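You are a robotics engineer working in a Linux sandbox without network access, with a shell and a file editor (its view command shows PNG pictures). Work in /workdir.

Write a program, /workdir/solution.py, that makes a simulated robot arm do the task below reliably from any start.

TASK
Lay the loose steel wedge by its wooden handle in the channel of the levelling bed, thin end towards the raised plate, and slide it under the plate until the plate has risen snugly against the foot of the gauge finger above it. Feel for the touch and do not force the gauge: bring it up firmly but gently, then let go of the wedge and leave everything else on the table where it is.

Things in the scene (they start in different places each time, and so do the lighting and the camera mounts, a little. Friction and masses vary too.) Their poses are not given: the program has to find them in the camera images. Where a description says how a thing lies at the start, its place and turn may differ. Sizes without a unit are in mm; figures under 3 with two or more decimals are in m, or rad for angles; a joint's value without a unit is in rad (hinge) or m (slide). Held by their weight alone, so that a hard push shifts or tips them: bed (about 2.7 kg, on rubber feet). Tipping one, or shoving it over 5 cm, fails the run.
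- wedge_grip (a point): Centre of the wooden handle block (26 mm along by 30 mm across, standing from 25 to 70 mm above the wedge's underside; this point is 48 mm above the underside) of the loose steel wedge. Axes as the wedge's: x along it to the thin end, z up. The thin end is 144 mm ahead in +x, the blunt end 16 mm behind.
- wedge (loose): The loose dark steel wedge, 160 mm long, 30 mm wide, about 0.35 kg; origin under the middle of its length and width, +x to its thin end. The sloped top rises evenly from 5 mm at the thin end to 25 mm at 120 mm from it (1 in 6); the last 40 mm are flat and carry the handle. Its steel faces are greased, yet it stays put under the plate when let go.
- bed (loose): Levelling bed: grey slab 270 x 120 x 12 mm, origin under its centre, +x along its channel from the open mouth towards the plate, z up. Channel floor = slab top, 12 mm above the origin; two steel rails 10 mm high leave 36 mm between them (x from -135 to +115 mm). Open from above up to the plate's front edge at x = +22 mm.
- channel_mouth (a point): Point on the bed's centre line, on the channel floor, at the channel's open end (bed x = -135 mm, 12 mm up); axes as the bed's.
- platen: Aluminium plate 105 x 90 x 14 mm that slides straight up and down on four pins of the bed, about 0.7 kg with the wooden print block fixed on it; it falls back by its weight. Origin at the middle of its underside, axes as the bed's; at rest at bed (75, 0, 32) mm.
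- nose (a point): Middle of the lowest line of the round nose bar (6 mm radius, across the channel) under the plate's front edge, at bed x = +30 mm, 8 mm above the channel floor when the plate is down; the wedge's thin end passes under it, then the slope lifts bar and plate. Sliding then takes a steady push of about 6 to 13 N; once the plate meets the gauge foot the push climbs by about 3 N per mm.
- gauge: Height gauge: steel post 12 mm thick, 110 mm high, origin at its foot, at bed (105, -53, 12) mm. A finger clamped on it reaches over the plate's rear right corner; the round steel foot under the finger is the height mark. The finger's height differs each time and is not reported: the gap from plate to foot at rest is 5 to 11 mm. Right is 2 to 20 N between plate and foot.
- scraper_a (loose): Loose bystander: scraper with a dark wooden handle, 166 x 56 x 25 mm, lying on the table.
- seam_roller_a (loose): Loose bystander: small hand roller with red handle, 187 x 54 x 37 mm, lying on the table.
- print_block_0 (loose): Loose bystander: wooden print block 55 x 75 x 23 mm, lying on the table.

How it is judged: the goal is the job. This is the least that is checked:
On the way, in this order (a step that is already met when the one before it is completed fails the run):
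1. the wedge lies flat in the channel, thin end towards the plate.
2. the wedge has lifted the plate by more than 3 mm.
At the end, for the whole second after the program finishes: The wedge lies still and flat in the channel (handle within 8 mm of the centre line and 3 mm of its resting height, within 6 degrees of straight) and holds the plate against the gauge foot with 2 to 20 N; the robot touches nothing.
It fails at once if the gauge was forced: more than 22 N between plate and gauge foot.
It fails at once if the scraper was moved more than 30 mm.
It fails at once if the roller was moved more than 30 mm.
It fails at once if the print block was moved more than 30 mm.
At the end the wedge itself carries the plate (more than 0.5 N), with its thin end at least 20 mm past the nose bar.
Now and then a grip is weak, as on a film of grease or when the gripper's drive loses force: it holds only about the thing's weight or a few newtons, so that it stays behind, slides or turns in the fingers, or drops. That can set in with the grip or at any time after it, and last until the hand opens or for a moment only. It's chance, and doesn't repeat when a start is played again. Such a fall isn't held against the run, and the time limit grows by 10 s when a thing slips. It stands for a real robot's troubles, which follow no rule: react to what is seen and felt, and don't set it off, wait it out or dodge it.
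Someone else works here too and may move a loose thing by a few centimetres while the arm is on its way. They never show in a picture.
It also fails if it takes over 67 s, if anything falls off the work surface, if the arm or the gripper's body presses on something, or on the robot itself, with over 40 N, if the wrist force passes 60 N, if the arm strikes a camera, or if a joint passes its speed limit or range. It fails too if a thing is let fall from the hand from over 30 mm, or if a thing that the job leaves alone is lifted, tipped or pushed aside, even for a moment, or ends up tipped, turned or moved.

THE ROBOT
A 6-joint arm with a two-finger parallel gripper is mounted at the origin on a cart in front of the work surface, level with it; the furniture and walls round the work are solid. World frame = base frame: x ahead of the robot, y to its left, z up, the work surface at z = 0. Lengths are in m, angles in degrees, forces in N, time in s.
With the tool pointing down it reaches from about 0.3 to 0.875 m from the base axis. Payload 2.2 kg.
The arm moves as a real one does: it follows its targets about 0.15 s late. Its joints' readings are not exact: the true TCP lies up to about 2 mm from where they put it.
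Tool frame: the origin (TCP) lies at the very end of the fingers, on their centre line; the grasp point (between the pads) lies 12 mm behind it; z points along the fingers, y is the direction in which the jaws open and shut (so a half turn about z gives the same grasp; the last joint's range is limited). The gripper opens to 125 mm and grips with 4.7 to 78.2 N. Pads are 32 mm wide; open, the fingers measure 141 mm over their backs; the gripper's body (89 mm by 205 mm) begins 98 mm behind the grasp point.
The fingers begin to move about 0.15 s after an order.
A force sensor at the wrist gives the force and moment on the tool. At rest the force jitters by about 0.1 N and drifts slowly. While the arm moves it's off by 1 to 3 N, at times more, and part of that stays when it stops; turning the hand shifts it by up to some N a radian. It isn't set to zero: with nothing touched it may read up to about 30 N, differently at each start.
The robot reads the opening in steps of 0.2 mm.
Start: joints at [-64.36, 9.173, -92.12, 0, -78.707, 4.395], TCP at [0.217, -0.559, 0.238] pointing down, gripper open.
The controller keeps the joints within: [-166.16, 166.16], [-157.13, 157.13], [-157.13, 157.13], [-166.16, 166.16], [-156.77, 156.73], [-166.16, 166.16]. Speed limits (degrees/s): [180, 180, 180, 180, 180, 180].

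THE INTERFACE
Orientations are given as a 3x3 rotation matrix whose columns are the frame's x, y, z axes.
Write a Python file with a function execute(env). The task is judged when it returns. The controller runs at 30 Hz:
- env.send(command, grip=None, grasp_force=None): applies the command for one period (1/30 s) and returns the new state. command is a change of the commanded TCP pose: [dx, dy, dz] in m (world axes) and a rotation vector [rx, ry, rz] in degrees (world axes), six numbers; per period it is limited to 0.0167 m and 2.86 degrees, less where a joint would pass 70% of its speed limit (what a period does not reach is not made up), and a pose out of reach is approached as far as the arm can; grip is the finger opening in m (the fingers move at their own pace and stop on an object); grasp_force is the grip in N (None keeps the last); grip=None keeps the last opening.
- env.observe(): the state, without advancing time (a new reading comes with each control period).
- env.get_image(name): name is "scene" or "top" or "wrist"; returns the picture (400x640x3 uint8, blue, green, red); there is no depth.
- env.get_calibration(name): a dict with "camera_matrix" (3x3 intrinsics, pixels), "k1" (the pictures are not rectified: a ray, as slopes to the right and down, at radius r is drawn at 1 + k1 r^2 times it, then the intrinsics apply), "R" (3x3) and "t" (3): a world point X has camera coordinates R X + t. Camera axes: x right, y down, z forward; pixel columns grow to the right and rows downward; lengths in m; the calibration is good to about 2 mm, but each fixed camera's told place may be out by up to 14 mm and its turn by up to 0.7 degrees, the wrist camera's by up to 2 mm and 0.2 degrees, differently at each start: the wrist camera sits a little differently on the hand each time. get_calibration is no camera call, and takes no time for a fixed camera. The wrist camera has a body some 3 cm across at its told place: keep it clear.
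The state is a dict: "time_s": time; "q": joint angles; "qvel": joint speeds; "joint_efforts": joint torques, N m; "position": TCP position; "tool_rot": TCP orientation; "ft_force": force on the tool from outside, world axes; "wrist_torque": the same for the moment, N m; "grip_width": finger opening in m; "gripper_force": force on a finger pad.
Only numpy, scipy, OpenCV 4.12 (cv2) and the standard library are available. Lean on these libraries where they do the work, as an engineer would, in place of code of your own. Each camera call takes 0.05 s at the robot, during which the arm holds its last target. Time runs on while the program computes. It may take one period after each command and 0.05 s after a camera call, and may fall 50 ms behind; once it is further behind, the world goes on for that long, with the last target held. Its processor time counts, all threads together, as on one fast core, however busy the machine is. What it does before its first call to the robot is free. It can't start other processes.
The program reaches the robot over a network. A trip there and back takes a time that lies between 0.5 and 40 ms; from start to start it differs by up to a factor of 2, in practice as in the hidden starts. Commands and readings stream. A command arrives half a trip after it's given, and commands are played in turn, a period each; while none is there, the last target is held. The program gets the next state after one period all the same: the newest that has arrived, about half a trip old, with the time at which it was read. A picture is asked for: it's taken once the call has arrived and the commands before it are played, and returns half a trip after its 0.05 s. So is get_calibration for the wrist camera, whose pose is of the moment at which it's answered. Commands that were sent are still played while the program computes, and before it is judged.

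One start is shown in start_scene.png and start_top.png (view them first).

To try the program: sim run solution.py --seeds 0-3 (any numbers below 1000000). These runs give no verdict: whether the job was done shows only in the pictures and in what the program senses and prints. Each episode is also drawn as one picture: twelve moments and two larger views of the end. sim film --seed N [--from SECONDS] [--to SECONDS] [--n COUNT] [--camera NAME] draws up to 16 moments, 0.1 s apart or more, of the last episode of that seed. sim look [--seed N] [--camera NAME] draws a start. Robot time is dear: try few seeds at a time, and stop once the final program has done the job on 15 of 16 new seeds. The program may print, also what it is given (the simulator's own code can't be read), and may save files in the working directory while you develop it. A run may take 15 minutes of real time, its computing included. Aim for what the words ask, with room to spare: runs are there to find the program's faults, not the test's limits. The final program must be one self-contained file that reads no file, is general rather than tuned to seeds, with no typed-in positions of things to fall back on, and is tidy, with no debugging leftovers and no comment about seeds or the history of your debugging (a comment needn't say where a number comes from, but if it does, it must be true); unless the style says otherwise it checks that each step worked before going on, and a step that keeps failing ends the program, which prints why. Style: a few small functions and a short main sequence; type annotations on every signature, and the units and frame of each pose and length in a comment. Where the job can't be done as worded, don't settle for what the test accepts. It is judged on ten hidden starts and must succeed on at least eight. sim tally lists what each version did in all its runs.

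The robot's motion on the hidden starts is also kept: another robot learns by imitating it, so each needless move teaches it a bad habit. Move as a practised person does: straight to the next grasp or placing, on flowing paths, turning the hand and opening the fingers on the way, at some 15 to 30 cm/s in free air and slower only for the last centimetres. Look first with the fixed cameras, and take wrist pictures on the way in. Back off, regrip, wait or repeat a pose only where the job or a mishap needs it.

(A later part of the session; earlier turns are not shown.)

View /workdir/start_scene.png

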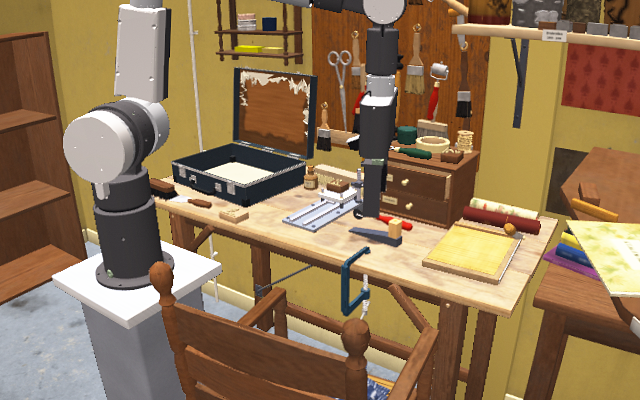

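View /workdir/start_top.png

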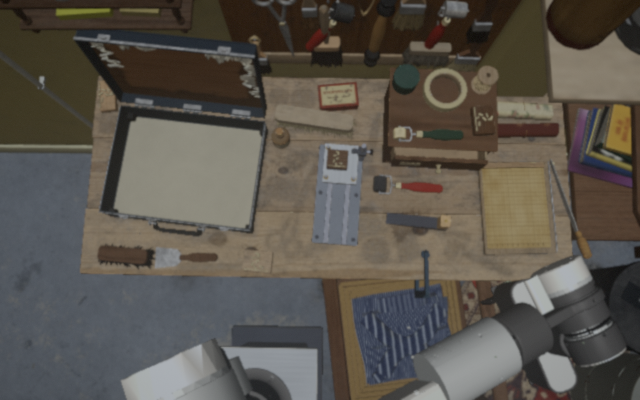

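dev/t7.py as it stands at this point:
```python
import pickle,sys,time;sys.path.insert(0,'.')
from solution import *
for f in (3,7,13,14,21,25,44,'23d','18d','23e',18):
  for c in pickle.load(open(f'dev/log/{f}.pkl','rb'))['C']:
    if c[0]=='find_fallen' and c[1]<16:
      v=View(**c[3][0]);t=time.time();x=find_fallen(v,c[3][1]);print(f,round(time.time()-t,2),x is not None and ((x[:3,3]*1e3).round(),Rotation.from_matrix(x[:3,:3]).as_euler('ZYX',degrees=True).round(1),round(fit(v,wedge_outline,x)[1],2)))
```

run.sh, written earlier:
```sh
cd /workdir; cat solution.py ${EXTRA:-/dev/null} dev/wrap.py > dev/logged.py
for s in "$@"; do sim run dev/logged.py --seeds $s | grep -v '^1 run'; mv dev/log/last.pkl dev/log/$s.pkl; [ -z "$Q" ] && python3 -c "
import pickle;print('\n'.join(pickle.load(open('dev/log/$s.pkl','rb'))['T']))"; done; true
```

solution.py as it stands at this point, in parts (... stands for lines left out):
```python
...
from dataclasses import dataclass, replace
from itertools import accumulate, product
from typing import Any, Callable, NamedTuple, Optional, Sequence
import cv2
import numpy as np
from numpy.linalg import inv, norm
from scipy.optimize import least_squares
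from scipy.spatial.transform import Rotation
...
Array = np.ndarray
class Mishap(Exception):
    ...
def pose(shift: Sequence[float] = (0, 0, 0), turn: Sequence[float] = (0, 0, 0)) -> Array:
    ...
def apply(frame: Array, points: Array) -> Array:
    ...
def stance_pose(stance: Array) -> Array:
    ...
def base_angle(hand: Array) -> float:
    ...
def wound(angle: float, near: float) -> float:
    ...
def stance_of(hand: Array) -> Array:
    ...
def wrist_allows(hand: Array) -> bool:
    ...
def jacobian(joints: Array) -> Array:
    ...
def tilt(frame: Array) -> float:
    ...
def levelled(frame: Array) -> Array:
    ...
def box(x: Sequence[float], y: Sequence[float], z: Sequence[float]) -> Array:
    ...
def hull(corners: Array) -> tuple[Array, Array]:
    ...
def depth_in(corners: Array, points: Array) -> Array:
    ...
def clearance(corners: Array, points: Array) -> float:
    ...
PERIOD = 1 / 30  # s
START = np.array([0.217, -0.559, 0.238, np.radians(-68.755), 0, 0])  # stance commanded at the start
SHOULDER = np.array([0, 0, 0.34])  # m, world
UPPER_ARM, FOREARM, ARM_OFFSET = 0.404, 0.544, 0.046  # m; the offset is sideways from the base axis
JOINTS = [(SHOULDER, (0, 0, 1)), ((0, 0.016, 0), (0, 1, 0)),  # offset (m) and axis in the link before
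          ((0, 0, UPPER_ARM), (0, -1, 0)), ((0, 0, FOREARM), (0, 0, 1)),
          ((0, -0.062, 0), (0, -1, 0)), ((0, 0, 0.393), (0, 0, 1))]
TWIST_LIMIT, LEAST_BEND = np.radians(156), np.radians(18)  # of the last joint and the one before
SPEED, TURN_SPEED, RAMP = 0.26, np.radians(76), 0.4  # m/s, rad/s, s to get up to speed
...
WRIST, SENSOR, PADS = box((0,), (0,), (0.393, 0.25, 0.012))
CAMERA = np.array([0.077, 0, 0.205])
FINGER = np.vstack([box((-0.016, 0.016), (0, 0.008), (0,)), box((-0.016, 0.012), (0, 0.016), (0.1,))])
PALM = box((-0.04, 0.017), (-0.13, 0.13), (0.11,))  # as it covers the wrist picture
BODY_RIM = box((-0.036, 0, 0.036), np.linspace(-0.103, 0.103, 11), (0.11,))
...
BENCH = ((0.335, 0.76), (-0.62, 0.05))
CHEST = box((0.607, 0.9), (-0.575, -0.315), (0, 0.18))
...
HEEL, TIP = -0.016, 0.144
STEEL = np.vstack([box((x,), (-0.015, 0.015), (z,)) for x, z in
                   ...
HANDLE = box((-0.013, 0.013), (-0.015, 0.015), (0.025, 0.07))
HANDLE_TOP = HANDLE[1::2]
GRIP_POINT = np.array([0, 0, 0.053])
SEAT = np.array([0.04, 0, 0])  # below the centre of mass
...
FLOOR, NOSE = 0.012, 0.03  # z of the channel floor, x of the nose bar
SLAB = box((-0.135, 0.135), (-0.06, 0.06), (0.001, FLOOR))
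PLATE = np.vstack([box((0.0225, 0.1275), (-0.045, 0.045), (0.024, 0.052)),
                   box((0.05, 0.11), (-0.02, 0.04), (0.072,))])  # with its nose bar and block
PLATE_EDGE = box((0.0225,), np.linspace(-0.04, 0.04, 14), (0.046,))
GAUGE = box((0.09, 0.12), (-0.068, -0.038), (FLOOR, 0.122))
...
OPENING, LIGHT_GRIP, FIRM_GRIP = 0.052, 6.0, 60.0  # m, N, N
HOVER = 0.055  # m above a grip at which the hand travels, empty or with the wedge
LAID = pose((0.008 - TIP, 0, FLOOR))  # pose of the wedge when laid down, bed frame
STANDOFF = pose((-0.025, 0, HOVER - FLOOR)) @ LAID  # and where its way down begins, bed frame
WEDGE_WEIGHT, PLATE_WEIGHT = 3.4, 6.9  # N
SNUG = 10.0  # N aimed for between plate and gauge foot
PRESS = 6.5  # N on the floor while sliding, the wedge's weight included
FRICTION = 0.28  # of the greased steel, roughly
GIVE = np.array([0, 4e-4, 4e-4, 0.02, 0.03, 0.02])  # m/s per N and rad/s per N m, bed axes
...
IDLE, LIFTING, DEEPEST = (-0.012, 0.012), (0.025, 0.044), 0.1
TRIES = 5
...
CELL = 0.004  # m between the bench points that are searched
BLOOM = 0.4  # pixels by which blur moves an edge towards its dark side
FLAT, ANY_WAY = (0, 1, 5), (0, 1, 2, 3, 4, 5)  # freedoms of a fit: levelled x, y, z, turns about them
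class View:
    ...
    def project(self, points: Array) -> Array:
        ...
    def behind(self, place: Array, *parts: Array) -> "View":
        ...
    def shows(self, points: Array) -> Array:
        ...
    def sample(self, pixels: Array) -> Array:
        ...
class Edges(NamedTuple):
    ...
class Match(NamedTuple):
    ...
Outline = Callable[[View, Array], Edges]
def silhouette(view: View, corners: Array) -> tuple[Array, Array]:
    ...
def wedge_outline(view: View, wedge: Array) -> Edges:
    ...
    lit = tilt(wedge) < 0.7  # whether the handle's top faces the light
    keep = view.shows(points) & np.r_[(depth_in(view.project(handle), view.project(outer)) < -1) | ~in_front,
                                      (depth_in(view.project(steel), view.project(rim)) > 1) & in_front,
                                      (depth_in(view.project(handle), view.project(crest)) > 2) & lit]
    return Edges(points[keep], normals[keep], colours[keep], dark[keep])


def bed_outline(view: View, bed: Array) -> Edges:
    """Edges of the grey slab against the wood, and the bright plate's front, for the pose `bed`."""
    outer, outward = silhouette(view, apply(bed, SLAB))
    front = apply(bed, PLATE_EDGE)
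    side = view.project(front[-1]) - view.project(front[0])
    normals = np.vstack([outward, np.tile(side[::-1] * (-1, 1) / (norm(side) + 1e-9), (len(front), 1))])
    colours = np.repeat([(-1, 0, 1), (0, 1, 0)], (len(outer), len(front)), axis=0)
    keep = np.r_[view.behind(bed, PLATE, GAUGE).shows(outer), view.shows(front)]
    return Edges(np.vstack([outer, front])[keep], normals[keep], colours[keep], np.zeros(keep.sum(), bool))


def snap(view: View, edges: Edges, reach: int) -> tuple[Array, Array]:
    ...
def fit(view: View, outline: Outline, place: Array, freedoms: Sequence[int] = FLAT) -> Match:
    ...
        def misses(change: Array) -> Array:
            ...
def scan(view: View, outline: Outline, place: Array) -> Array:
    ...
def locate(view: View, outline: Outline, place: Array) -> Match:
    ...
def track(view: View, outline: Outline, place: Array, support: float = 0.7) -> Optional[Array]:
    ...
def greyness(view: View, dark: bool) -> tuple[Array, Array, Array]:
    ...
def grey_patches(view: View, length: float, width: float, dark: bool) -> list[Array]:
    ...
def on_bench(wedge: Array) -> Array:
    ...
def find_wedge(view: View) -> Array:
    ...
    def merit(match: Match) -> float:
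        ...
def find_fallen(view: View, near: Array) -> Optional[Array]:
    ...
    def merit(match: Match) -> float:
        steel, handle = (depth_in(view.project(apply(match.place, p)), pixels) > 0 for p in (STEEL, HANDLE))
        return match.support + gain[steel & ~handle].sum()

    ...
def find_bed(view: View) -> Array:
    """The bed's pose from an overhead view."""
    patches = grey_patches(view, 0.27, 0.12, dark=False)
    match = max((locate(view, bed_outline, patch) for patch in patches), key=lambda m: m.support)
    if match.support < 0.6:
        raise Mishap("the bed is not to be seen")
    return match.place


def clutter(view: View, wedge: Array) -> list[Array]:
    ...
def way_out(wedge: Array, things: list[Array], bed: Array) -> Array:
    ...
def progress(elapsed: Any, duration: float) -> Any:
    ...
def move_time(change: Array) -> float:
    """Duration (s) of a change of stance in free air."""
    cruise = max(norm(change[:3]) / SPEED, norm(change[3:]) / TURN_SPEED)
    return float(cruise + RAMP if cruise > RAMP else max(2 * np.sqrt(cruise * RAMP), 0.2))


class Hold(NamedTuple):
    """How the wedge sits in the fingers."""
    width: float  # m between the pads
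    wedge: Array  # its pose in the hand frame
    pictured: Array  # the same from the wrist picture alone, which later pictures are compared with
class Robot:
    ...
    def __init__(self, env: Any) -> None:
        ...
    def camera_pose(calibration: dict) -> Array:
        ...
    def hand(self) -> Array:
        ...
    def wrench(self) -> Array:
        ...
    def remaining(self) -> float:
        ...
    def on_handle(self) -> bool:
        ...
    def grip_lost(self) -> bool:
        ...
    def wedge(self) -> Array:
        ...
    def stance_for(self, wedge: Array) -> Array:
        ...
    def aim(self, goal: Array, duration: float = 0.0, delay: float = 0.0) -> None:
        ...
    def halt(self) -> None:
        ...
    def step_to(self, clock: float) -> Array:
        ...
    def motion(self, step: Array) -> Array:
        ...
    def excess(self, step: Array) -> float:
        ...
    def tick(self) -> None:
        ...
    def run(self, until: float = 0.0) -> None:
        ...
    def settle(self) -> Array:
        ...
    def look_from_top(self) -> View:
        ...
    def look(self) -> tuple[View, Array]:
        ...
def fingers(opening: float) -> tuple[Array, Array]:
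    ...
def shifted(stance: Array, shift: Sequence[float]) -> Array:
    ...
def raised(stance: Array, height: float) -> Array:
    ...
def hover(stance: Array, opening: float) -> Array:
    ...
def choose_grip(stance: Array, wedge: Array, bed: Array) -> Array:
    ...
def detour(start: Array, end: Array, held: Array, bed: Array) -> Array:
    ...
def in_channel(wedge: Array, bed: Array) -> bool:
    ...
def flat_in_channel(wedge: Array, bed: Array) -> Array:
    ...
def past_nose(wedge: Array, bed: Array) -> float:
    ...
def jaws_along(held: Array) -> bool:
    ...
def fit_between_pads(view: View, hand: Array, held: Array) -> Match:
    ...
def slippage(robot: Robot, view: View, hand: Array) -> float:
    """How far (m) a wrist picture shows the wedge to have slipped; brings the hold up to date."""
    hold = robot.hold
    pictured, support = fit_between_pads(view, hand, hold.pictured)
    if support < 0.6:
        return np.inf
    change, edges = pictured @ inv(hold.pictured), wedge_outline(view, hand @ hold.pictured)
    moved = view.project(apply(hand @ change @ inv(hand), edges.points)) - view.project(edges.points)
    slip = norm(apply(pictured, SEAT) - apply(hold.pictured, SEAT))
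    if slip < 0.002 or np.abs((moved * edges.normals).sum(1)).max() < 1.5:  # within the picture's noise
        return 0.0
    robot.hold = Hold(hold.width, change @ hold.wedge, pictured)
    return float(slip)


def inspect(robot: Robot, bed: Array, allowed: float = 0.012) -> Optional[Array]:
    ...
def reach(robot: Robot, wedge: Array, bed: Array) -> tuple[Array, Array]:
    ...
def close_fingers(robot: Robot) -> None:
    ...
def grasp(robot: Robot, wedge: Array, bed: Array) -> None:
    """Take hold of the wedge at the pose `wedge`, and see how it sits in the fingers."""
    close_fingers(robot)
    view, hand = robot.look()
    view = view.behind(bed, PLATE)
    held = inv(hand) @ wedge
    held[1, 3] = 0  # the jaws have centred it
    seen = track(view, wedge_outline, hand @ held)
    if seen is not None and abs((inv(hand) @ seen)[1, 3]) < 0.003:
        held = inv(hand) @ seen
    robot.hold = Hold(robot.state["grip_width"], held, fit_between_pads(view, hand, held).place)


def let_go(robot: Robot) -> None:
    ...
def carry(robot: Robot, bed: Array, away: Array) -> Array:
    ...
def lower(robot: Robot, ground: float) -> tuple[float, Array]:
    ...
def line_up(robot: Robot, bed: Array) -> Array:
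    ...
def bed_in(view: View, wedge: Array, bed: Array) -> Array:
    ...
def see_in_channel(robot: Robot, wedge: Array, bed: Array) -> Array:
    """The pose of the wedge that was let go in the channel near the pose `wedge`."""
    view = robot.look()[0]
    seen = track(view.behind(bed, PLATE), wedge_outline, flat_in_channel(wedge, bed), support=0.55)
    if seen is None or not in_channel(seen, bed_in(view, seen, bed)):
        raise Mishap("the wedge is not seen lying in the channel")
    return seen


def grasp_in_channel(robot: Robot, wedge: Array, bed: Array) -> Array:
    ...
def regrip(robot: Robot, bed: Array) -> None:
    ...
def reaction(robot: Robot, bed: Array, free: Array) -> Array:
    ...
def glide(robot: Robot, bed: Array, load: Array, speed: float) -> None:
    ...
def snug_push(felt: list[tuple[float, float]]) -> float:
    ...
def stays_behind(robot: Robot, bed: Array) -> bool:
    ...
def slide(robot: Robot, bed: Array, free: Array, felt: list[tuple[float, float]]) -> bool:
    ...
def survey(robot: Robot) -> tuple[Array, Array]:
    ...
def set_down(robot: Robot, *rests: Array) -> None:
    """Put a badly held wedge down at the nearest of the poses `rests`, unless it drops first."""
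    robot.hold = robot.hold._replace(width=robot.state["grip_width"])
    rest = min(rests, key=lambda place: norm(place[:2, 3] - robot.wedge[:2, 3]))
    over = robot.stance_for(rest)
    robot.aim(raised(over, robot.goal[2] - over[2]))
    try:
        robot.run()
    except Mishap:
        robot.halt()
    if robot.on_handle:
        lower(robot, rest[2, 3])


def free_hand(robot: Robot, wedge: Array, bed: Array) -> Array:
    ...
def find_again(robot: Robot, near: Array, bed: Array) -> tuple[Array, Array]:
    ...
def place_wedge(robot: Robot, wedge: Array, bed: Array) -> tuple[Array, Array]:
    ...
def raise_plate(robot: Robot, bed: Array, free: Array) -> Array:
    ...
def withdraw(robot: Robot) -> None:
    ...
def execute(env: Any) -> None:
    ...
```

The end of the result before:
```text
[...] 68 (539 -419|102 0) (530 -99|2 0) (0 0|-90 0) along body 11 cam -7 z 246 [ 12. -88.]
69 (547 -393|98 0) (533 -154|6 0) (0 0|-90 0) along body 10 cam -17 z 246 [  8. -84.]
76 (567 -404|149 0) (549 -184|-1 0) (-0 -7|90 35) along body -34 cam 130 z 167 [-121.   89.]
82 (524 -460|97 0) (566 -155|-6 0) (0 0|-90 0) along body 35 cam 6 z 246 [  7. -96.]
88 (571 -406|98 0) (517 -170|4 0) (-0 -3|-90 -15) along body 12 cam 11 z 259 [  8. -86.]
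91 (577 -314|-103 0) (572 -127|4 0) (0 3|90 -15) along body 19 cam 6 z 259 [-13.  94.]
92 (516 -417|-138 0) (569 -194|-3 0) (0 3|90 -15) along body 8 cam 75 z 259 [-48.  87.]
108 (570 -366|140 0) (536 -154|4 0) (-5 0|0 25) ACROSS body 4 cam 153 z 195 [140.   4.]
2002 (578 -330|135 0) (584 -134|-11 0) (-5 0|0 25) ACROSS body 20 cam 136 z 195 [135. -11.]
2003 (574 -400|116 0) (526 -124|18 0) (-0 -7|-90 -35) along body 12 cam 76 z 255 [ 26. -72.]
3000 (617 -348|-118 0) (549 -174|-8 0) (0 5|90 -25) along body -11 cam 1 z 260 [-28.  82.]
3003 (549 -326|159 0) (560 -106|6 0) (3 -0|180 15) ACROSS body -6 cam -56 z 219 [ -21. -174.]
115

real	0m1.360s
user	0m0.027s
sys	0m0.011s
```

```bash
cd /workdir && python3 - <<'E'
s=open('solution.py').read()
def rep(a,b):
    global s
    assert s.count(a)==1,a
    s=s.replace(a,b)
rep('''def bed_outline(''','''def laid_outline(view: View, wedge: Array) -> Edges:
    """The wedge's edges, and its wooden handle's against the grey bed, for the pose `wedge`."""
    rim, outward = silhouette(view, apply(wedge, HANDLE))
    keep = view.shows(rim)
    handle = Edges(rim[keep], outward[keep], np.tile((1, 0, -1), (keep.sum(), 1)), np.zeros(keep.sum(), bool))
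    return Edges(*map(np.concatenate, zip(wedge_outline(view, wedge), handle)))


def bed_outline(''')
rep('wedge_outline, flat_in_channel(wedge, bed), support=0.55)','laid_outline, flat_in_channel(wedge, bed), support=0.55)')
open('solution.py','w').write(s)
E
cat > dev/t14.py <<'E'
import pickle,sys,glob;sys.path.insert(0,'/workdir')
from solution import *
for n in sys.argv[1:]:
  L=pickle.load(open(f'/workdir/dev/log/{n}.pkl','rb'))
  bed=[c[4] for c in L['C'] if c[0]=='track' and c[3][1]=='bed_outline' and c[4] is not None][-1]
  for c in L['C']:
   if c[0]=='track' and c[3][1]!='bed_outline' and in_channel(c[3][2],bed):
    v=View(**c[3][0]);m=locate(v,laid_outline,c[3][2]);o=locate(v,wedge_outline,c[3][2]);v.covers=v.covers[:3]
    b=bed_in(v,m.place,bed);print(n,c[1],'%.2f (%.2f)'%(m.support,o.support),len(laid_outline(View(**c[3][0]),m.place).points),((m.place-o.place)[:2,3]*1e3).round(1),(apply(inv(b)@m.place,box((HEEL,TIP),(0,),(0,)))[:,1]*1e3).round(1))
E
bash dev/run.sh 3003; python3 dev/t14.py 100 101 102 103 104 2001 2002 2003 3003 11 32 28
```

```text
seed 3003: ran (29.32 s, 1.72 s of it while the program computed)
  peaks (forces smoothed over 0.04 s; joint_speed as a share of its limit): {'wrist_N': 20.45, 'joint_speed': 0.58}
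  printed:
    Mishap: the wedge slipped in the fingers.
    Mishap: the wrist camera does not show the wedge where it was.
    idle 1.3 lift 7.4 target 16.2 past 71.5 [-17.39  -2.66   8.38   0.05  -0.47  -0.04] (12.7 0.0 -40.9 | 180.0 14.9 -0.0) (-42.5 1.2 11.9 | 0.1 -0.3 -0.3)
    Done: the plate is snug, with the thin end 71 mm past the nose bar.
seed 3003 drawn, picture: /workdir/pics/film_65_3003.png
0.11 find_wedge (531.0 -358.0 0.0 | 157.7 0.0 0.0)  63ms
0.16 find_bed (545.7 -138.1 0.0 | 5.0 0.0 0.0)  84ms
0.22 track (523.2 -356.1 0.0 | 157.5 0.0 0.0) [0.98] 14ms
1.42 track (522.4 -354.9 0.0 | 157.9 0.0 0.0) [1.0] 13ms
2.08 track (519.8 -356.8 0.0 | 157.9 0.0 0.0) [0.98] 13ms
2.74 reach (519.8 -356.8 0.0 | 157.9 0.0 0.0) [0. 0. 0.]  
3.30 track None [0.43, 0.16] 35ms
3.30 fit (513.7 -354.6 -5.8 | 157.9 -2.0 0.0) 0.4423  11ms
3.30 grasp None  
3.90 slippage 0.0044 [1.0] 15ms
5.43 lower 0.0033 [-2.0672 -3.0995 -9.9913  0.0237 -0.667  -0.1239]  
7.05 find_fallen None [0.32, 0.19, 0.3] 592ms
8.88 find_fallen (351.9 -289.1 0.0 | -21.9 0.0 0.0) [0.85, 1.0, 1.0] 609ms
8.93 track (536.7 -137.3 0.0 | 4.7 0.0 0.0) [1.0] 13ms
8.93 find_again (351.9 -289.1 0.0 | -21.9 0.0 0.0) (536.7 -137.3 0.0 | 4.7 0.0 0.0)  
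8.97 track (352.2 -289.7 0.0 | -21.7 0.0 0.0) [1.0] 11ms
9.83 track (371.9 -300.3 0.0 | -18.5 0.0 0.0) [0.66, 0.87] 36ms
10.50 track None [0.37, 0.37] 41ms
10.66 track None [0.39, 0.39] 37ms
10.82 track None [0.38, 0.36] 43ms
10.88 track None [0.39, 0.39] 42ms
11.93 find_fallen (522.5 -354.5 0.0 | 158.0 0.0 0.0) [0.61, 0.77, 0.76] 578ms
11.93 track None [0.0, 0.0] 12ms
11.93 find_again (522.5 -354.5 0.0 | 158.0 0.0 0.0) (536.7 -137.3 0.0 | 4.7 0.0 0.0)  
11.99 track (522.7 -354.6 0.0 | 157.9 0.0 0.0) [0.96] 11ms
12.82 track (521.9 -353.8 0.0 | 158.5 0.0 0.0) [0.98] 12ms
13.48 track (517.2 -354.9 0.0 | 158.1 0.0 0.0) [0.95] 14ms
14.15 reach (517.2 -354.9 0.0 | 158.1 0.0 0.0) [0. 0. 0.]  
14.71 track None [0.67, 0.16] 39ms
14.71 fit (513.4 -353.4 -4.6 | 158.1 -0.9 0.0) 0.6981  11ms
14.71 grasp None  
15.31 slippage 0.0 [1.0] 13ms
15.31 track None [0.69, 0.67] 35ms
15.31 detour [-0. -0. -0.  0.  0.  0.]  
16.17 slippage 0.0 [0.96] 14ms
16.17 track (537.6 -134.7 0.0 | 4.6 0.0 0.0) [1.0] 12ms
16.93 slippage 0.0 [0.96] 13ms
16.93 track (539.6 -135.3 0.0 | 4.9 0.0 0.0) [0.97] 12ms
17.69 slippage 0.0 [0.91] 13ms
17.69 track (542.9 -139.3 0.0 | 4.4 0.0 0.0) [1.0] 14ms
17.69 carry (542.9 -139.3 0.0 | 4.4 0.0 0.0)  
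18.42 slippage 0.0 [0.96] 12ms
18.42 track (543.4 -138.9 0.0 | 5.0 0.0 0.0) [1.0] 12ms
19.32 lower -0.0002 [-0.6421  1.7752 -9.666  -0.2322  0.5895 -0.0442]  
19.88 track (418.7 -151.3 11.7 | 4.8 -0.1 -0.1) [1.0] 11ms
20.44 track (437.4 -149.3 11.8 | 4.6 -0.0 -0.1) [0.98] 10ms
21.00 track (451.6 -147.4 11.8 | 3.5 0.2 -0.1) [0.89] 12ms
21.57 track (461.2 -146.2 11.8 | 3.1 -0.0 -0.1) [0.87, 0.87] 36ms
22.12 track (468.2 -145.1 11.8 | 2.7 -0.1 -0.2) [0.85, 0.85] 38ms
22.68 track (474.1 -144.4 11.8 | 2.4 -0.2 -0.2) [0.86, 0.86] 38ms
23.25 track (479.2 -143.8 11.9 | 2.2 -0.2 -0.2) [0.92] 13ms
23.81 track (484.4 -143.2 11.9 | 2.2 -0.2 -0.2) [0.94] 13ms
24.37 track (489.8 -142.2 11.9 | 4.7 -0.3 -0.2) [1.0] 14ms
24.93 track (495.3 -141.4 11.9 | 6.0 -0.3 -0.2) [1.0] 11ms
25.49 track (499.6 -141.4 11.9 | 5.2 -0.1 -0.3) [1.0] 12ms
26.05 track (500.6 -141.2 11.9 | 5.9 -0.0 -0.2) [1.0] 11ms
26.62 track (501.1 -141.2 11.9 | 5.3 -0.2 -0.3) [1.0] 12ms
26.62 slide True  
27.98 track (500.5 -141.1 12.0 | 5.5 0.0 0.0) [1.0] 15ms
27.98 track (542.1 -139.1 0.0 | 4.7 0.0 0.0) [0.92] 11ms
100 16.3167 1.00 (1.00) 108 [-0.  -0.2] [-1.4 -2. ]
101 15.3667 1.00 (1.00) 111 [-0.  -0.2] [0.2 1.4]
102 17.3167 1.00 (0.91) 95 [0.3 0.3] [-0.7 -2.6]
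103 15.9333 0.98 (0.97) 116 [-0. -0.] [1.4 1.9]
104 15.5667 1.00 (1.00) 110 [ 0.  -0.3] [ 0.4 -0.5]
2001 16.5167 1.00 (0.98) 108 [ 0.  -0.3] [-0.4 -0.4]
2002 16.2167 0.78 (1.00) 106 [-0.1 -0.5] [-0.1  0.2]
2002 17.4083 0.73 (0.86) 138 [0.1 0.2] [-1.2 -0.8]
2002 18.0667 0.89 (0.87) 129 [-0.1  0.5] [-0.9 -1.5]
2002 19.2667 0.85 (0.89) 136 [0.1 0.1] [-1.2 -0.6]
2002 19.6917 0.86 (0.88) 85 [0.2 0.3] [-1.  -0.9]
2002 27.2833 0.97 (0.91) 102 [0.3 0.3] [-0.2 -0. ]
2003 17.35 0.90 (0.67) 59 [-0.3  0.4] [-0.3 -2.9]
3003 19.8833 1.00 (1.00) 72 [-0.1 -0. ] [-1.6 -1.7]
3003 20.4417 0.99 (0.98) 74 [ 0. -0.] [-1.5 -2.1]
3003 21.0 0.93 (0.89) 72 [0.  0.4] [-0.5  0.9]
3003 21.5667 0.93 (0.87) 72 [-0.1  0. ] [ 0.1 -4.7]
3003 22.125 0.92 (0.85) 72 [-0.1  0. ] [ 0.6 -5.3]
3003 22.6833 1.00 (0.86) 68 [-0.1  0.7] [0.9 1.7]
3003 23.25 1.00 (0.92) 67 [0.  0.7] [1.1 2.3]
3003 23.8083 1.00 (0.94) 66 [0.  0.5] [1.1 1.1]
3003 24.3667 1.00 (1.00) 64 [-0.2 -0. ] [1.1 1.5]
3003 24.9333 1.00 (1.00) 62 [-0.1 -0.2] [1.1 2.8]
3003 25.4917 1.00 (1.00) 47 [-0. -0.] [0.9 2.8]
3003 26.05 1.00 (1.00) 47 [-0.  -0.2] [1.  2.8]
3003 26.6167 1.00 (1.00) 47 [-0. -0.] [1.1 2. ]
3003 27.975 1.00 (1.00) 97 [ 0.1 -0. ] [1.1 3.3]
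11 9.4417 0.92 (0.90) 62 [ 4.2 -1.4] [-0.6 -0.5]
11 10.1583 0.90 (0.79) 58 [ 0.4 -0.4] [0.3 1.5]
11 10.8833 0.86 (0.94) 55 [-9.6  1.8] [0.5 2.1]
11 11.6 0.91 (0.94) 54 [-8.1  1.3] [0.4 2.4]
11 12.325 0.90 (0.90) 51 [ 0.8 -0.4] [0.3 2.4]
11 13.0417 0.92 (0.94) 51 [ 0.6 -0.5] [0.3 2.4]
11 13.7667 0.90 (0.97) 47 [-1.5 -0.1] [0.4 2. ]
11 14.4833 0.89 (0.97) 45 [-0.1 -0.3] [0.2 2.5]
11 15.2083 0.89 (1.00) 46 [-0.5 -0.2] [0.1 3. ]
11 15.925 0.93 (0.88) 42 [ 2.5 -0.8] [0.2 3. ]
11 16.65 0.81 (0.91) 43 [ 0.7 -0.4] [0.1 3.3]
11 17.3667 0.83 (0.86) 42 [ 2.  -0.6] [0.2 4.9]
11 19.1917 0.99 (0.97) 81 [ 0.1 -0.5] [-0.3  0.9]
32 10.325 0.42 (0.58) 79 [ 0.3 -0.3] [-0.1 -0.8]
32 11.05 0.36 (0.92) 73 [15.2 -1.4] [0.  1.2]
32 11.775 0.98 (1.00) 51 [ 0.2 -0.2] [0.4 2. ]
32 12.4417 0.91 (0.91) 100 [ 0.5 -0.2] [0.7 0.9]
32 12.9667 0.98 (0.88) 52 [-1.9  0. ] [0.1 1.8]
32 13.6917 1.00 (1.00) 53 [-2.3 -0. ] [-0.1  2. ]
32 14.425 1.00 (1.00) 47 [ 0.6 -0.3] [1.1 2.6]
32 15.15 1.00 (1.00) 71 [ 0.7 -0.2] [1.1 3. ]
32 15.875 1.00 (1.00) 66 [-0.9 -0.2] [0.7 3. ]
32 16.6083 0.98 (1.00) 41 [ 1.5 -0.3] [0.7 2.2]
32 17.3417 1.00 (1.00) 62 [-1.1 -0.1] [0.5 2.5]
32 18.0667 1.00 (1.00) 41 [ 0.1 -0.1] [0.5 2.3]
32 18.7917 1.00 (1.00) 38 [ 1.6 -0.3] [0.6 2.4]
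32 19.525 0.89 (1.00) 38 [ 1.7 -0.4] [0.4 2.8]
32 21.2167 0.94 (0.95) 80 [ 0.3 -0.3] [0.1 2.5]
28 9.775 0.90 (0.97) 80 [0.  0.1] [ 0.  -1.5]
28 10.5083 0.94 (0.96) 77 [-0.1  0.3] [ 0.5 -1.5]
28 11.2333 0.91 (0.92) 73 [0.  0.4] [ 0.6 -1.6]
28 11.9583 0.89 (0.82) 73 [-0.2  0.4] [ 1.  -1.6]
28 12.6917 0.89 (0.89) 71 [-0.1  0.5] [ 1.  -1.6]
28 13.4167 0.87 (0.89) 69 [0.  0.5] [ 0.9 -2.1]
28 14.1417 0.93 (0.91) 68 [-0.2  0.3] [ 0.7 -2.8]
28 14.875 0.98 (0.93) 66 [-0.1  0.4] [ 0.5 -2.9]
28 15.6 0.97 (0.98) 62 [-0.1  0.2] [ 0.5 -3.6]
28 16.3333 1.00 (1.00) 64 [-0.   0.3] [ 0.4 -3.4]
28 17.0583 0.98 (1.00) 62 [-0.   0.4] [ 0.4 -3.5]
28 17.7833 0.97 (1.00) 64 [0.  0.5] [ 0.4 -2.3]
28 19.2167 0.99 (0.98) 108 [0.  0.1] [-0.  -2.3]
```

```bash
cd /workdir && python3 - <<'E'
s=open('solution.py').read()
def rep(a,b):
    global s
    assert s.count(a)==1,a
    s=s.replace(a,b)
rep('return match.support + gain[steel & ~handle].sum()','return match.support + gain[steel & ~handle].sum() + 0.2 * match.place[:3, 0] @ near[:3, 0]')
rep('    pictured: Array  # the same from the wrist picture alone, which later pictures are compared with',
    '    pictured: Optional[Array]  # the same from a clear wrist picture, which later ones are compared with')
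i=s.index('    hold = robot.hold\n    pictured, support');j=s.index('    if slip < 0.002 or')
s=s[:i]+'''    hold = robot.hold
    before = hold.wedge if hold.pictured is None else hold.pictured
    pictured, support = fit_between_pads(view, hand, before)
    if support < 0.6:
        return np.inf
    slip = norm(apply(pictured, SEAT) - apply(before, SEAT))
    if hold.pictured is None and slip < 0.008:
        robot.hold = hold._replace(pictured=pictured)
        return 0.0
    change, edges = pictured @ inv(before), wedge_outline(view, hand @ before)
    moved = view.project(apply(hand @ change @ inv(hand), edges.points)) - view.project(edges.points)
'''+s[j:]
rep('''    robot.hold = Hold(robot.state["grip_width"], held, fit_between_pads(view, hand, held).place)
''','''    pictured, support = fit_between_pads(view, hand, held)
    robot.hold = Hold(robot.state["grip_width"], held, pictured if support > 0.75 else None)
''')
open('solution.py','w').write(s)
E
python3 dev/t7.py 2>&1 | tail -30; python3 - <<'E'
import pickle,sys;sys.path.insert(0,'/workdir')
from solution import *
L=pickle.load(open('/workdir/dev/log/3003.pkl','rb'))
for c in L['C']:
  if c[0]=='find_fallen':
    r=find_fallen(View(**c[3][0]),c[3][1]);print(c[1],c[3][1][:3,3].round(3),None if r is None else r[:3,3].round(3))
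F=[c for c in L['C'] if c[0]=='fit' and len(c[3])>3 and c[1]<4]
print([(c[1],c[3][3]) for c in F])
h0,h1=[View(**c[3][0]).camera for c in F[:2]];held=h1@inv(h0)@F[0][3][2];m=fit(View(**F[1][3][0]),wedge_outline,held,(0,2,4));print(m.support,norm(apply(m.place,SEAT)-apply(held,SEAT)))
E
```

```text
3 0.5 (array([ 363., -266.,   -4.]), array([-7.6, -1.6, -0.1]), 1.0)
7 0.54 (array([ 390., -120.,    8.]), array([-6.9, -7.2,  0.5]), 1.0)
13 0.52 (array([ 400., -160.,   12.]), array([-6.4, -0.1, -0.1]), 0.97)
14 0.52 (array([ 448., -259.,    0.]), array([-49.4,   0. ,   0. ]), 0.95)
21 0.57 (array([ 518., -274.,    0.]), array([-131.1,   -0. ,    0. ]), 1.0)
25 0.56 (array([ 382., -207.,    0.]), array([-4.6,  0. ,  0. ]), 1.0)
25 0.51 (array([ 385., -206.,    0.]), array([-4.7,  0. ,  0. ]), 1.0)
44 0.53 (array([ 351., -234.,   12.]), array([11.4,  0. ,  0. ]), 1.0)
23d 0.75 (array([ 404., -208.,   15.]), array([-40.8,   0. ,  90. ]), 1.0)
23d 0.54 (array([ 403., -207.,   15.]), array([-40.6,   0. ,  90. ]), 0.98)
18d 0.53 (array([ 396., -137.,   27.]), array([ -7.4,   0. , -90. ]), 0.98)
18d 0.53 (array([ 396., -136.,   27.]), array([ -7.3,   0. , -90. ]), 0.94)
18d 0.53 (array([ 395., -136.,   27.]), array([ -7.4,   0. , -90. ]), 0.99)
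23e 0.75 (array([ 405., -207.,   15.]), array([-41.3,   0. ,  90. ]), 1.0)
23e 0.74 (array([ 439., -143.,   12.]), array([-9.6,  0. ,  0. ]), 0.96)
6.5583 [ 0.52  -0.357  0.003] None
8.3833 [ 0.52  -0.357  0.003] [ 0.517 -0.356  0.   ]
11.45 [ 0.352 -0.289  0.   ] [ 0.522 -0.355  0.   ]
[(3.3, (0, 2, 4)), (3.9, (0, 2, 4))]
1.0 0.0034572351865450736
```

```bash
cd /workdir && awk 'length>110' solution.py; sim run solution.py --seeds 3000,3003 | grep -v drawn; sim run solution.py --seeds 4000-4003 | grep -v drawn; sim tally | tail -1
```

```text
seed 3000: ran (17.37 s, 0.07 s of it while the program computed)
  peaks (forces smoothed over 0.04 s; joint_speed as a share of its limit): {'wrist_N': 18.58, 'joint_speed': 0.56}; upsets: ['wedge was moved 17 mm at 1.3 s']
  printed:
    Done: the plate is snug, with the thin end 75 mm past the nose bar.
seed 3003: ran (17.85 s, 0.08 s of it while the program computed)
  peaks (forces smoothed over 0.04 s; joint_speed as a share of its limit): {'wrist_N': 20.36, 'joint_speed': 0.59}
  printed:
    Done: the plate is snug, with the thin end 71 mm past the nose bar.
2 run
seed 4000: ran (18.07 s, 0.62 s of it while the program computed)
  peaks (forces smoothed over 0.04 s; joint_speed as a share of its limit): {'wrist_N': 17.33, 'joint_speed': 0.36}; upsets: ['wedge was moved 28 mm at 1.5 s']
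  printed:
    Mishap: the wedge may not lie flat on the channel floor.
    Done: the plate is snug, with the thin end 53 mm past the nose bar.
seed 4001: ran (16.52 s, 0.1 s of it while the program computed)
  peaks (forces smoothed over 0.04 s; joint_speed as a share of its limit): {'wrist_N': 17.37, 'joint_speed': 0.35}
  printed:
    Done: the plate is snug, with the thin end 74 mm past the nose bar.
seed 4002: ran (15.04 s, 0.1 s of it while the program computed)
  peaks (forces smoothed over 0.04 s; joint_speed as a share of its limit): {'wrist_N': 16.51, 'joint_speed': 0.53}; upsets: ['wedge was moved 17 mm at 0.9 s']
  printed:
    Done: the plate is snug, with the thin end 54 mm past the nose bar.
seed 4003: ran (22.07 s, 0.98 s of it while the program computed)
  peaks (forces smoothed over 0.04 s; joint_speed as a share of its limit): {'wrist_N': 13.93, 'joint_speed': 0.64}
  printed:
    Mishap: the wedge slipped in the fingers.
    Done: the plate is snug, with the thin end 68 mm past the nose bar.
4 run
version 32, solution.py as it stands: 6 runs, on seeds 3000,3003,4000-4003; peak wrist force 20 N, highest fall 0 mm, largest shift of a thing to be left alone 0 mm
```

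```bash
cd /workdir && a=$(sim film --seed 4000 --camera wrist --from 3 --to 9.6 --n 12 | cut -d' ' -f2); b=$(sim film --seed 4003 --camera wrist --from 2.5 --to 10.2 --n 12 | cut -d' ' -f2); python3 -c "
import cv2,numpy as np
cv2.imwrite('dev/c.png',cv2.resize(np.vstack([cv2.imread('$a'),cv2.imread('$b')]),None,fx=1.5,fy=1.5,interpolation=cv2.INTER_CUBIC))"
```

View /workdir/dev/c.png

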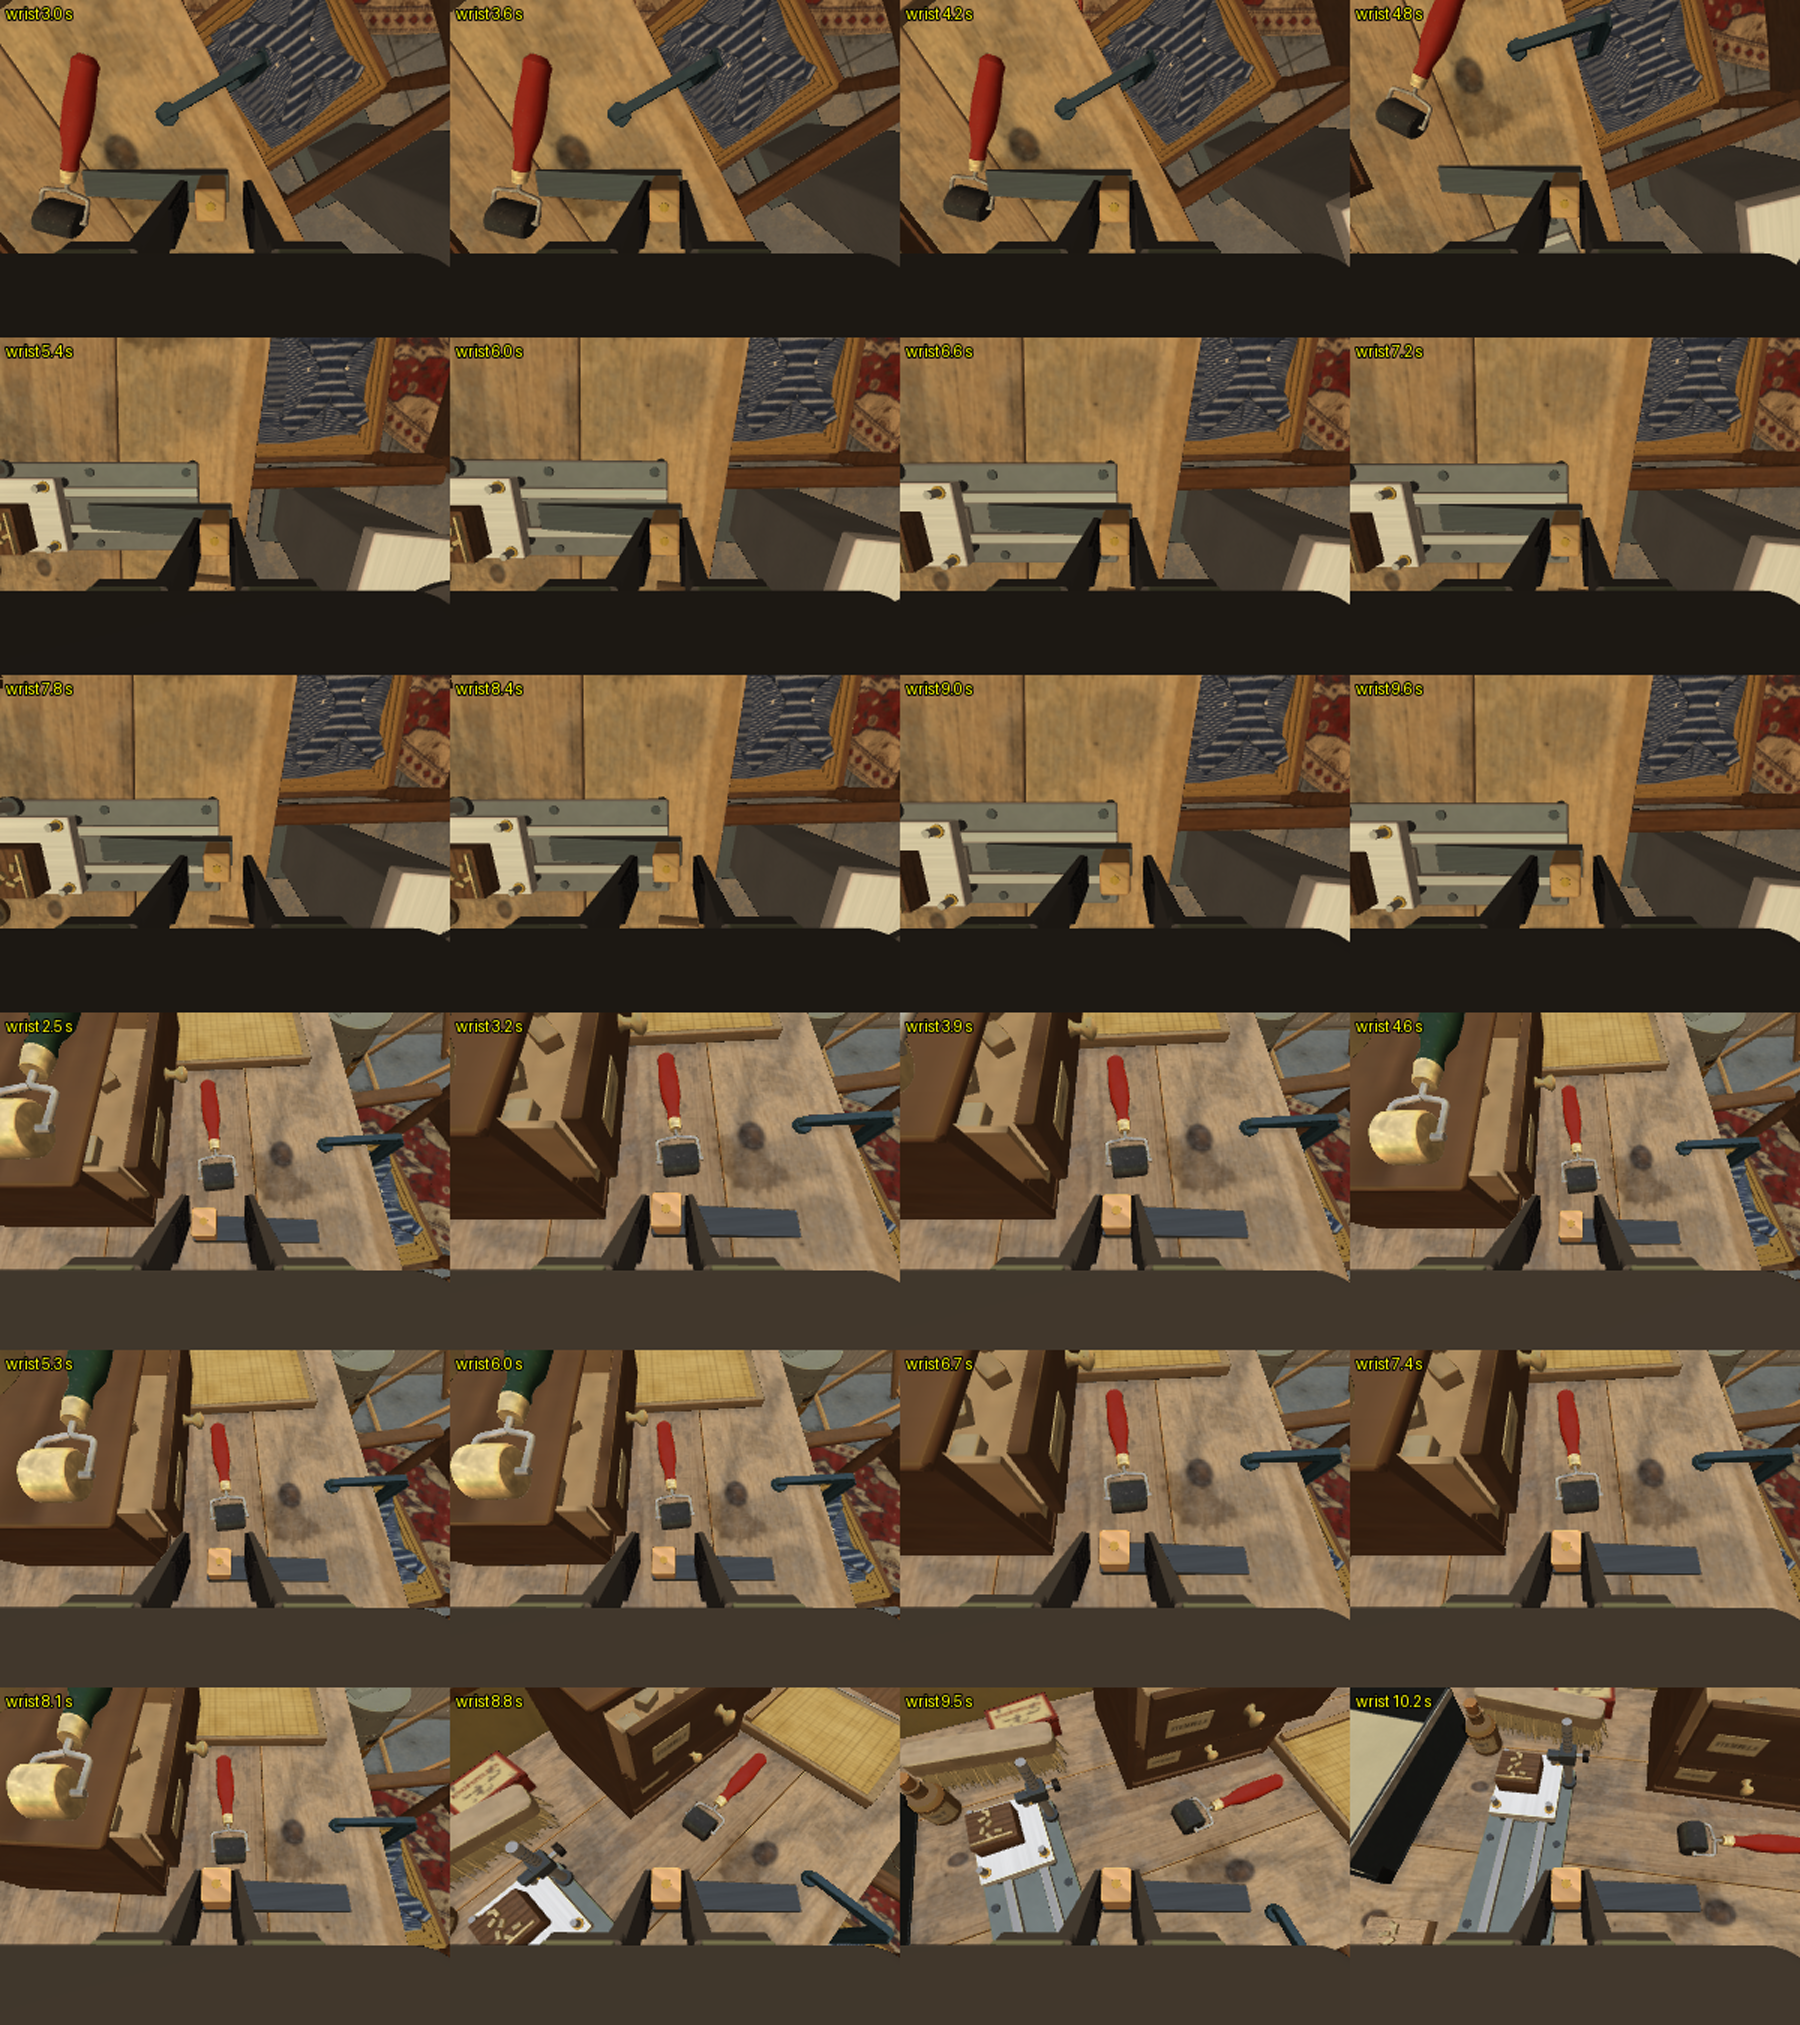

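```bash
cd /workdir && sim run solution.py --seeds 4004-4009 | grep -v drawn; sim tally | tail -1
```

```text
seed 4004: ran (15.67 s, 0.1 s of it while the program computed)
  peaks (forces smoothed over 0.04 s; joint_speed as a share of its limit): {'wrist_N': 14.5, 'joint_speed': 0.5}; upsets: ['wedge was moved 32 mm at 0.9 s']
  printed:
    Done: the plate is snug, with the thin end 62 mm past the nose bar.
seed 4005: ran (15.45 s, 0.1 s of it while the program computed)
  peaks (forces smoothed over 0.04 s; joint_speed as a share of its limit): {'wrist_N': 16.07, 'joint_speed': 0.29}
  printed:
    Done: the plate is snug, with the thin end 60 mm past the nose bar.
seed 4006: ran (22.35 s, 0.07 s of it while the program computed)
  peaks (forces smoothed over 0.04 s; joint_speed as a share of its limit): {'wrist_N': 15.73, 'joint_speed': 0.49}
  printed:
    Done: the plate is snug, with the thin end 86 mm past the nose bar.
seed 4007: ran (16.92 s, 0.1 s of it while the program computed)
  peaks (forces smoothed over 0.04 s; joint_speed as a share of its limit): {'wrist_N': 15.04, 'joint_speed': 0.49}; upsets: ['wedge was moved 26 mm at 1.1 s']
  printed:
    Done: the plate is snug, with the thin end 74 mm past the nose bar.
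seed 4008: ran (16.53 s, 0.09 s of it while the program computed)
  peaks (forces smoothed over 0.04 s; joint_speed as a share of its limit): {'wrist_N': 14.5, 'joint_speed': 0.34}; upsets: ['wedge was moved 23 mm at 1.2 s']
  printed:
    Done: the plate is snug, with the thin end 70 mm past the nose bar.
seed 4009: ran (16.99 s, 0.09 s of it while the program computed)
  peaks (forces smoothed over 0.04 s; joint_speed as a share of its limit): {'wrist_N': 15.17, 'joint_speed': 0.3}
  printed:
    Done: the plate is snug, with the thin end 83 mm past the nose bar.
6 run
version 32, solution.py as it stands: 12 runs, on seeds 3000,3003,4000-4009; peak wrist force 20 N, highest fall 0 mm, largest shift of a thing to be left alone 0 mm
```

```bash
cd /workdir && sim run solution.py --seeds 4010-4015 | grep -v drawn; sim tally | tail -1; python3 -c "
import cv2,numpy as np,glob
I=[]
for s in range(4000,4016):
  im=cv2.imread(glob.glob(f'pics/film_*_{s}.png')[0])[765:1035,60:540].copy();cv2.putText(im,str(s),(5,20),0,.7,(0,255,0),2);I.append(im)
cv2.imwrite('dev/c.png',np.vstack([np.hstack(I[i:i+4]) for i in range(0,16,4)]))"; wc -l solution.py; grep -n -i 'seed\|debug\|open(' solution.py
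```

View /workdir/dev/c.png

```text
seed 4010: ran (14.54 s, 0.1 s of it while the program computed)
  peaks (forces smoothed over 0.04 s; joint_speed as a share of its limit): {'wrist_N': 16.18, 'joint_speed': 0.3}; upsets: ['wedge was moved 19 mm at 1.0 s']
  printed:
    Done: the plate is snug, with the thin end 66 mm past the nose bar.
seed 4011: ran (15.37 s, 0.1 s of it while the program computed)
  peaks (forces smoothed over 0.04 s; joint_speed as a share of its limit): {'wrist_N': 14.32, 'joint_speed': 0.32}; upsets: ['wedge was moved 21 mm at 1.2 s']
  printed:
    Done: the plate is snug, with the thin end 65 mm past the nose bar.
seed 4012: ran (15.23 s, 0.11 s of it while the program computed)
  peaks (forces smoothed over 0.04 s; joint_speed as a share of its limit): {'wrist_N': 16.15, 'joint_speed': 0.49}
  printed:
    Done: the plate is snug, with the thin end 55 mm past the nose bar.
seed 4013: ran (15.65 s, 0.1 s of it while the program computed)
  peaks (forces smoothed over 0.04 s; joint_speed as a share of its limit): {'wrist_N': 14.26, 'joint_speed': 0.47}
  printed:
    Done: the plate is snug, with the thin end 64 mm past the nose bar.
seed 4014: ran (15.67 s, 0.09 s of it while the program computed)
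  peaks (forces smoothed over 0.04 s; joint_speed as a share of its limit): {'wrist_N': 15.51, 'joint_speed': 0.32}; upsets: ['wedge was moved 34 mm at 1.2 s']
  printed:
    Done: the plate is snug, with the thin end 53 mm past the nose bar.
seed 4015: ran (16.2 s, 0.09 s of it while the program computed)
  peaks (forces smoothed over 0.04 s; joint_speed as a share of its limit): {'wrist_N': 14.71, 'joint_speed': 0.45}
  printed:
    Done: the plate is snug, with the thin end 71 mm past the nose bar.
6 run
version 32, solution.py as it stands: 18 runs, on seeds 3000,3003,4000-4015; peak wrist force 20 N, highest fall 0 mm, largest shift of a thing to be left alone 0 mm
1047 solution.py
```

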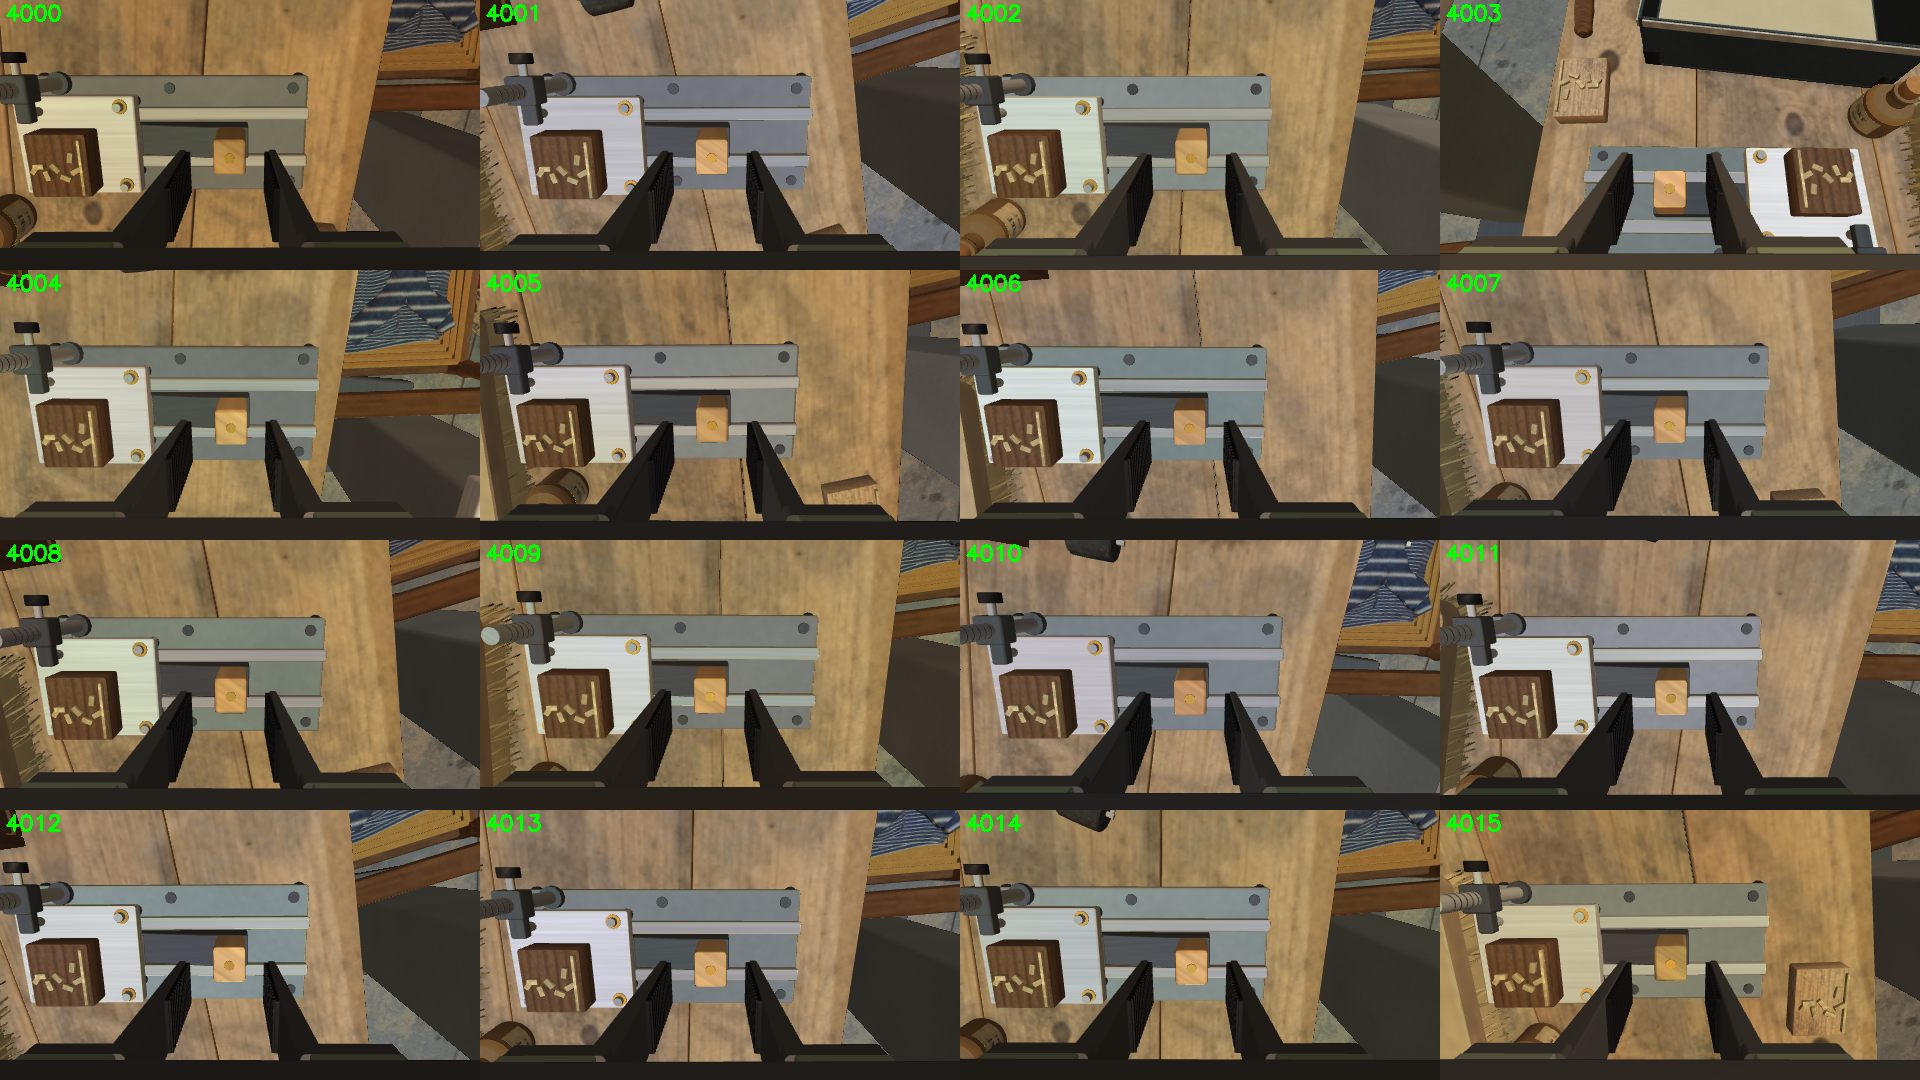

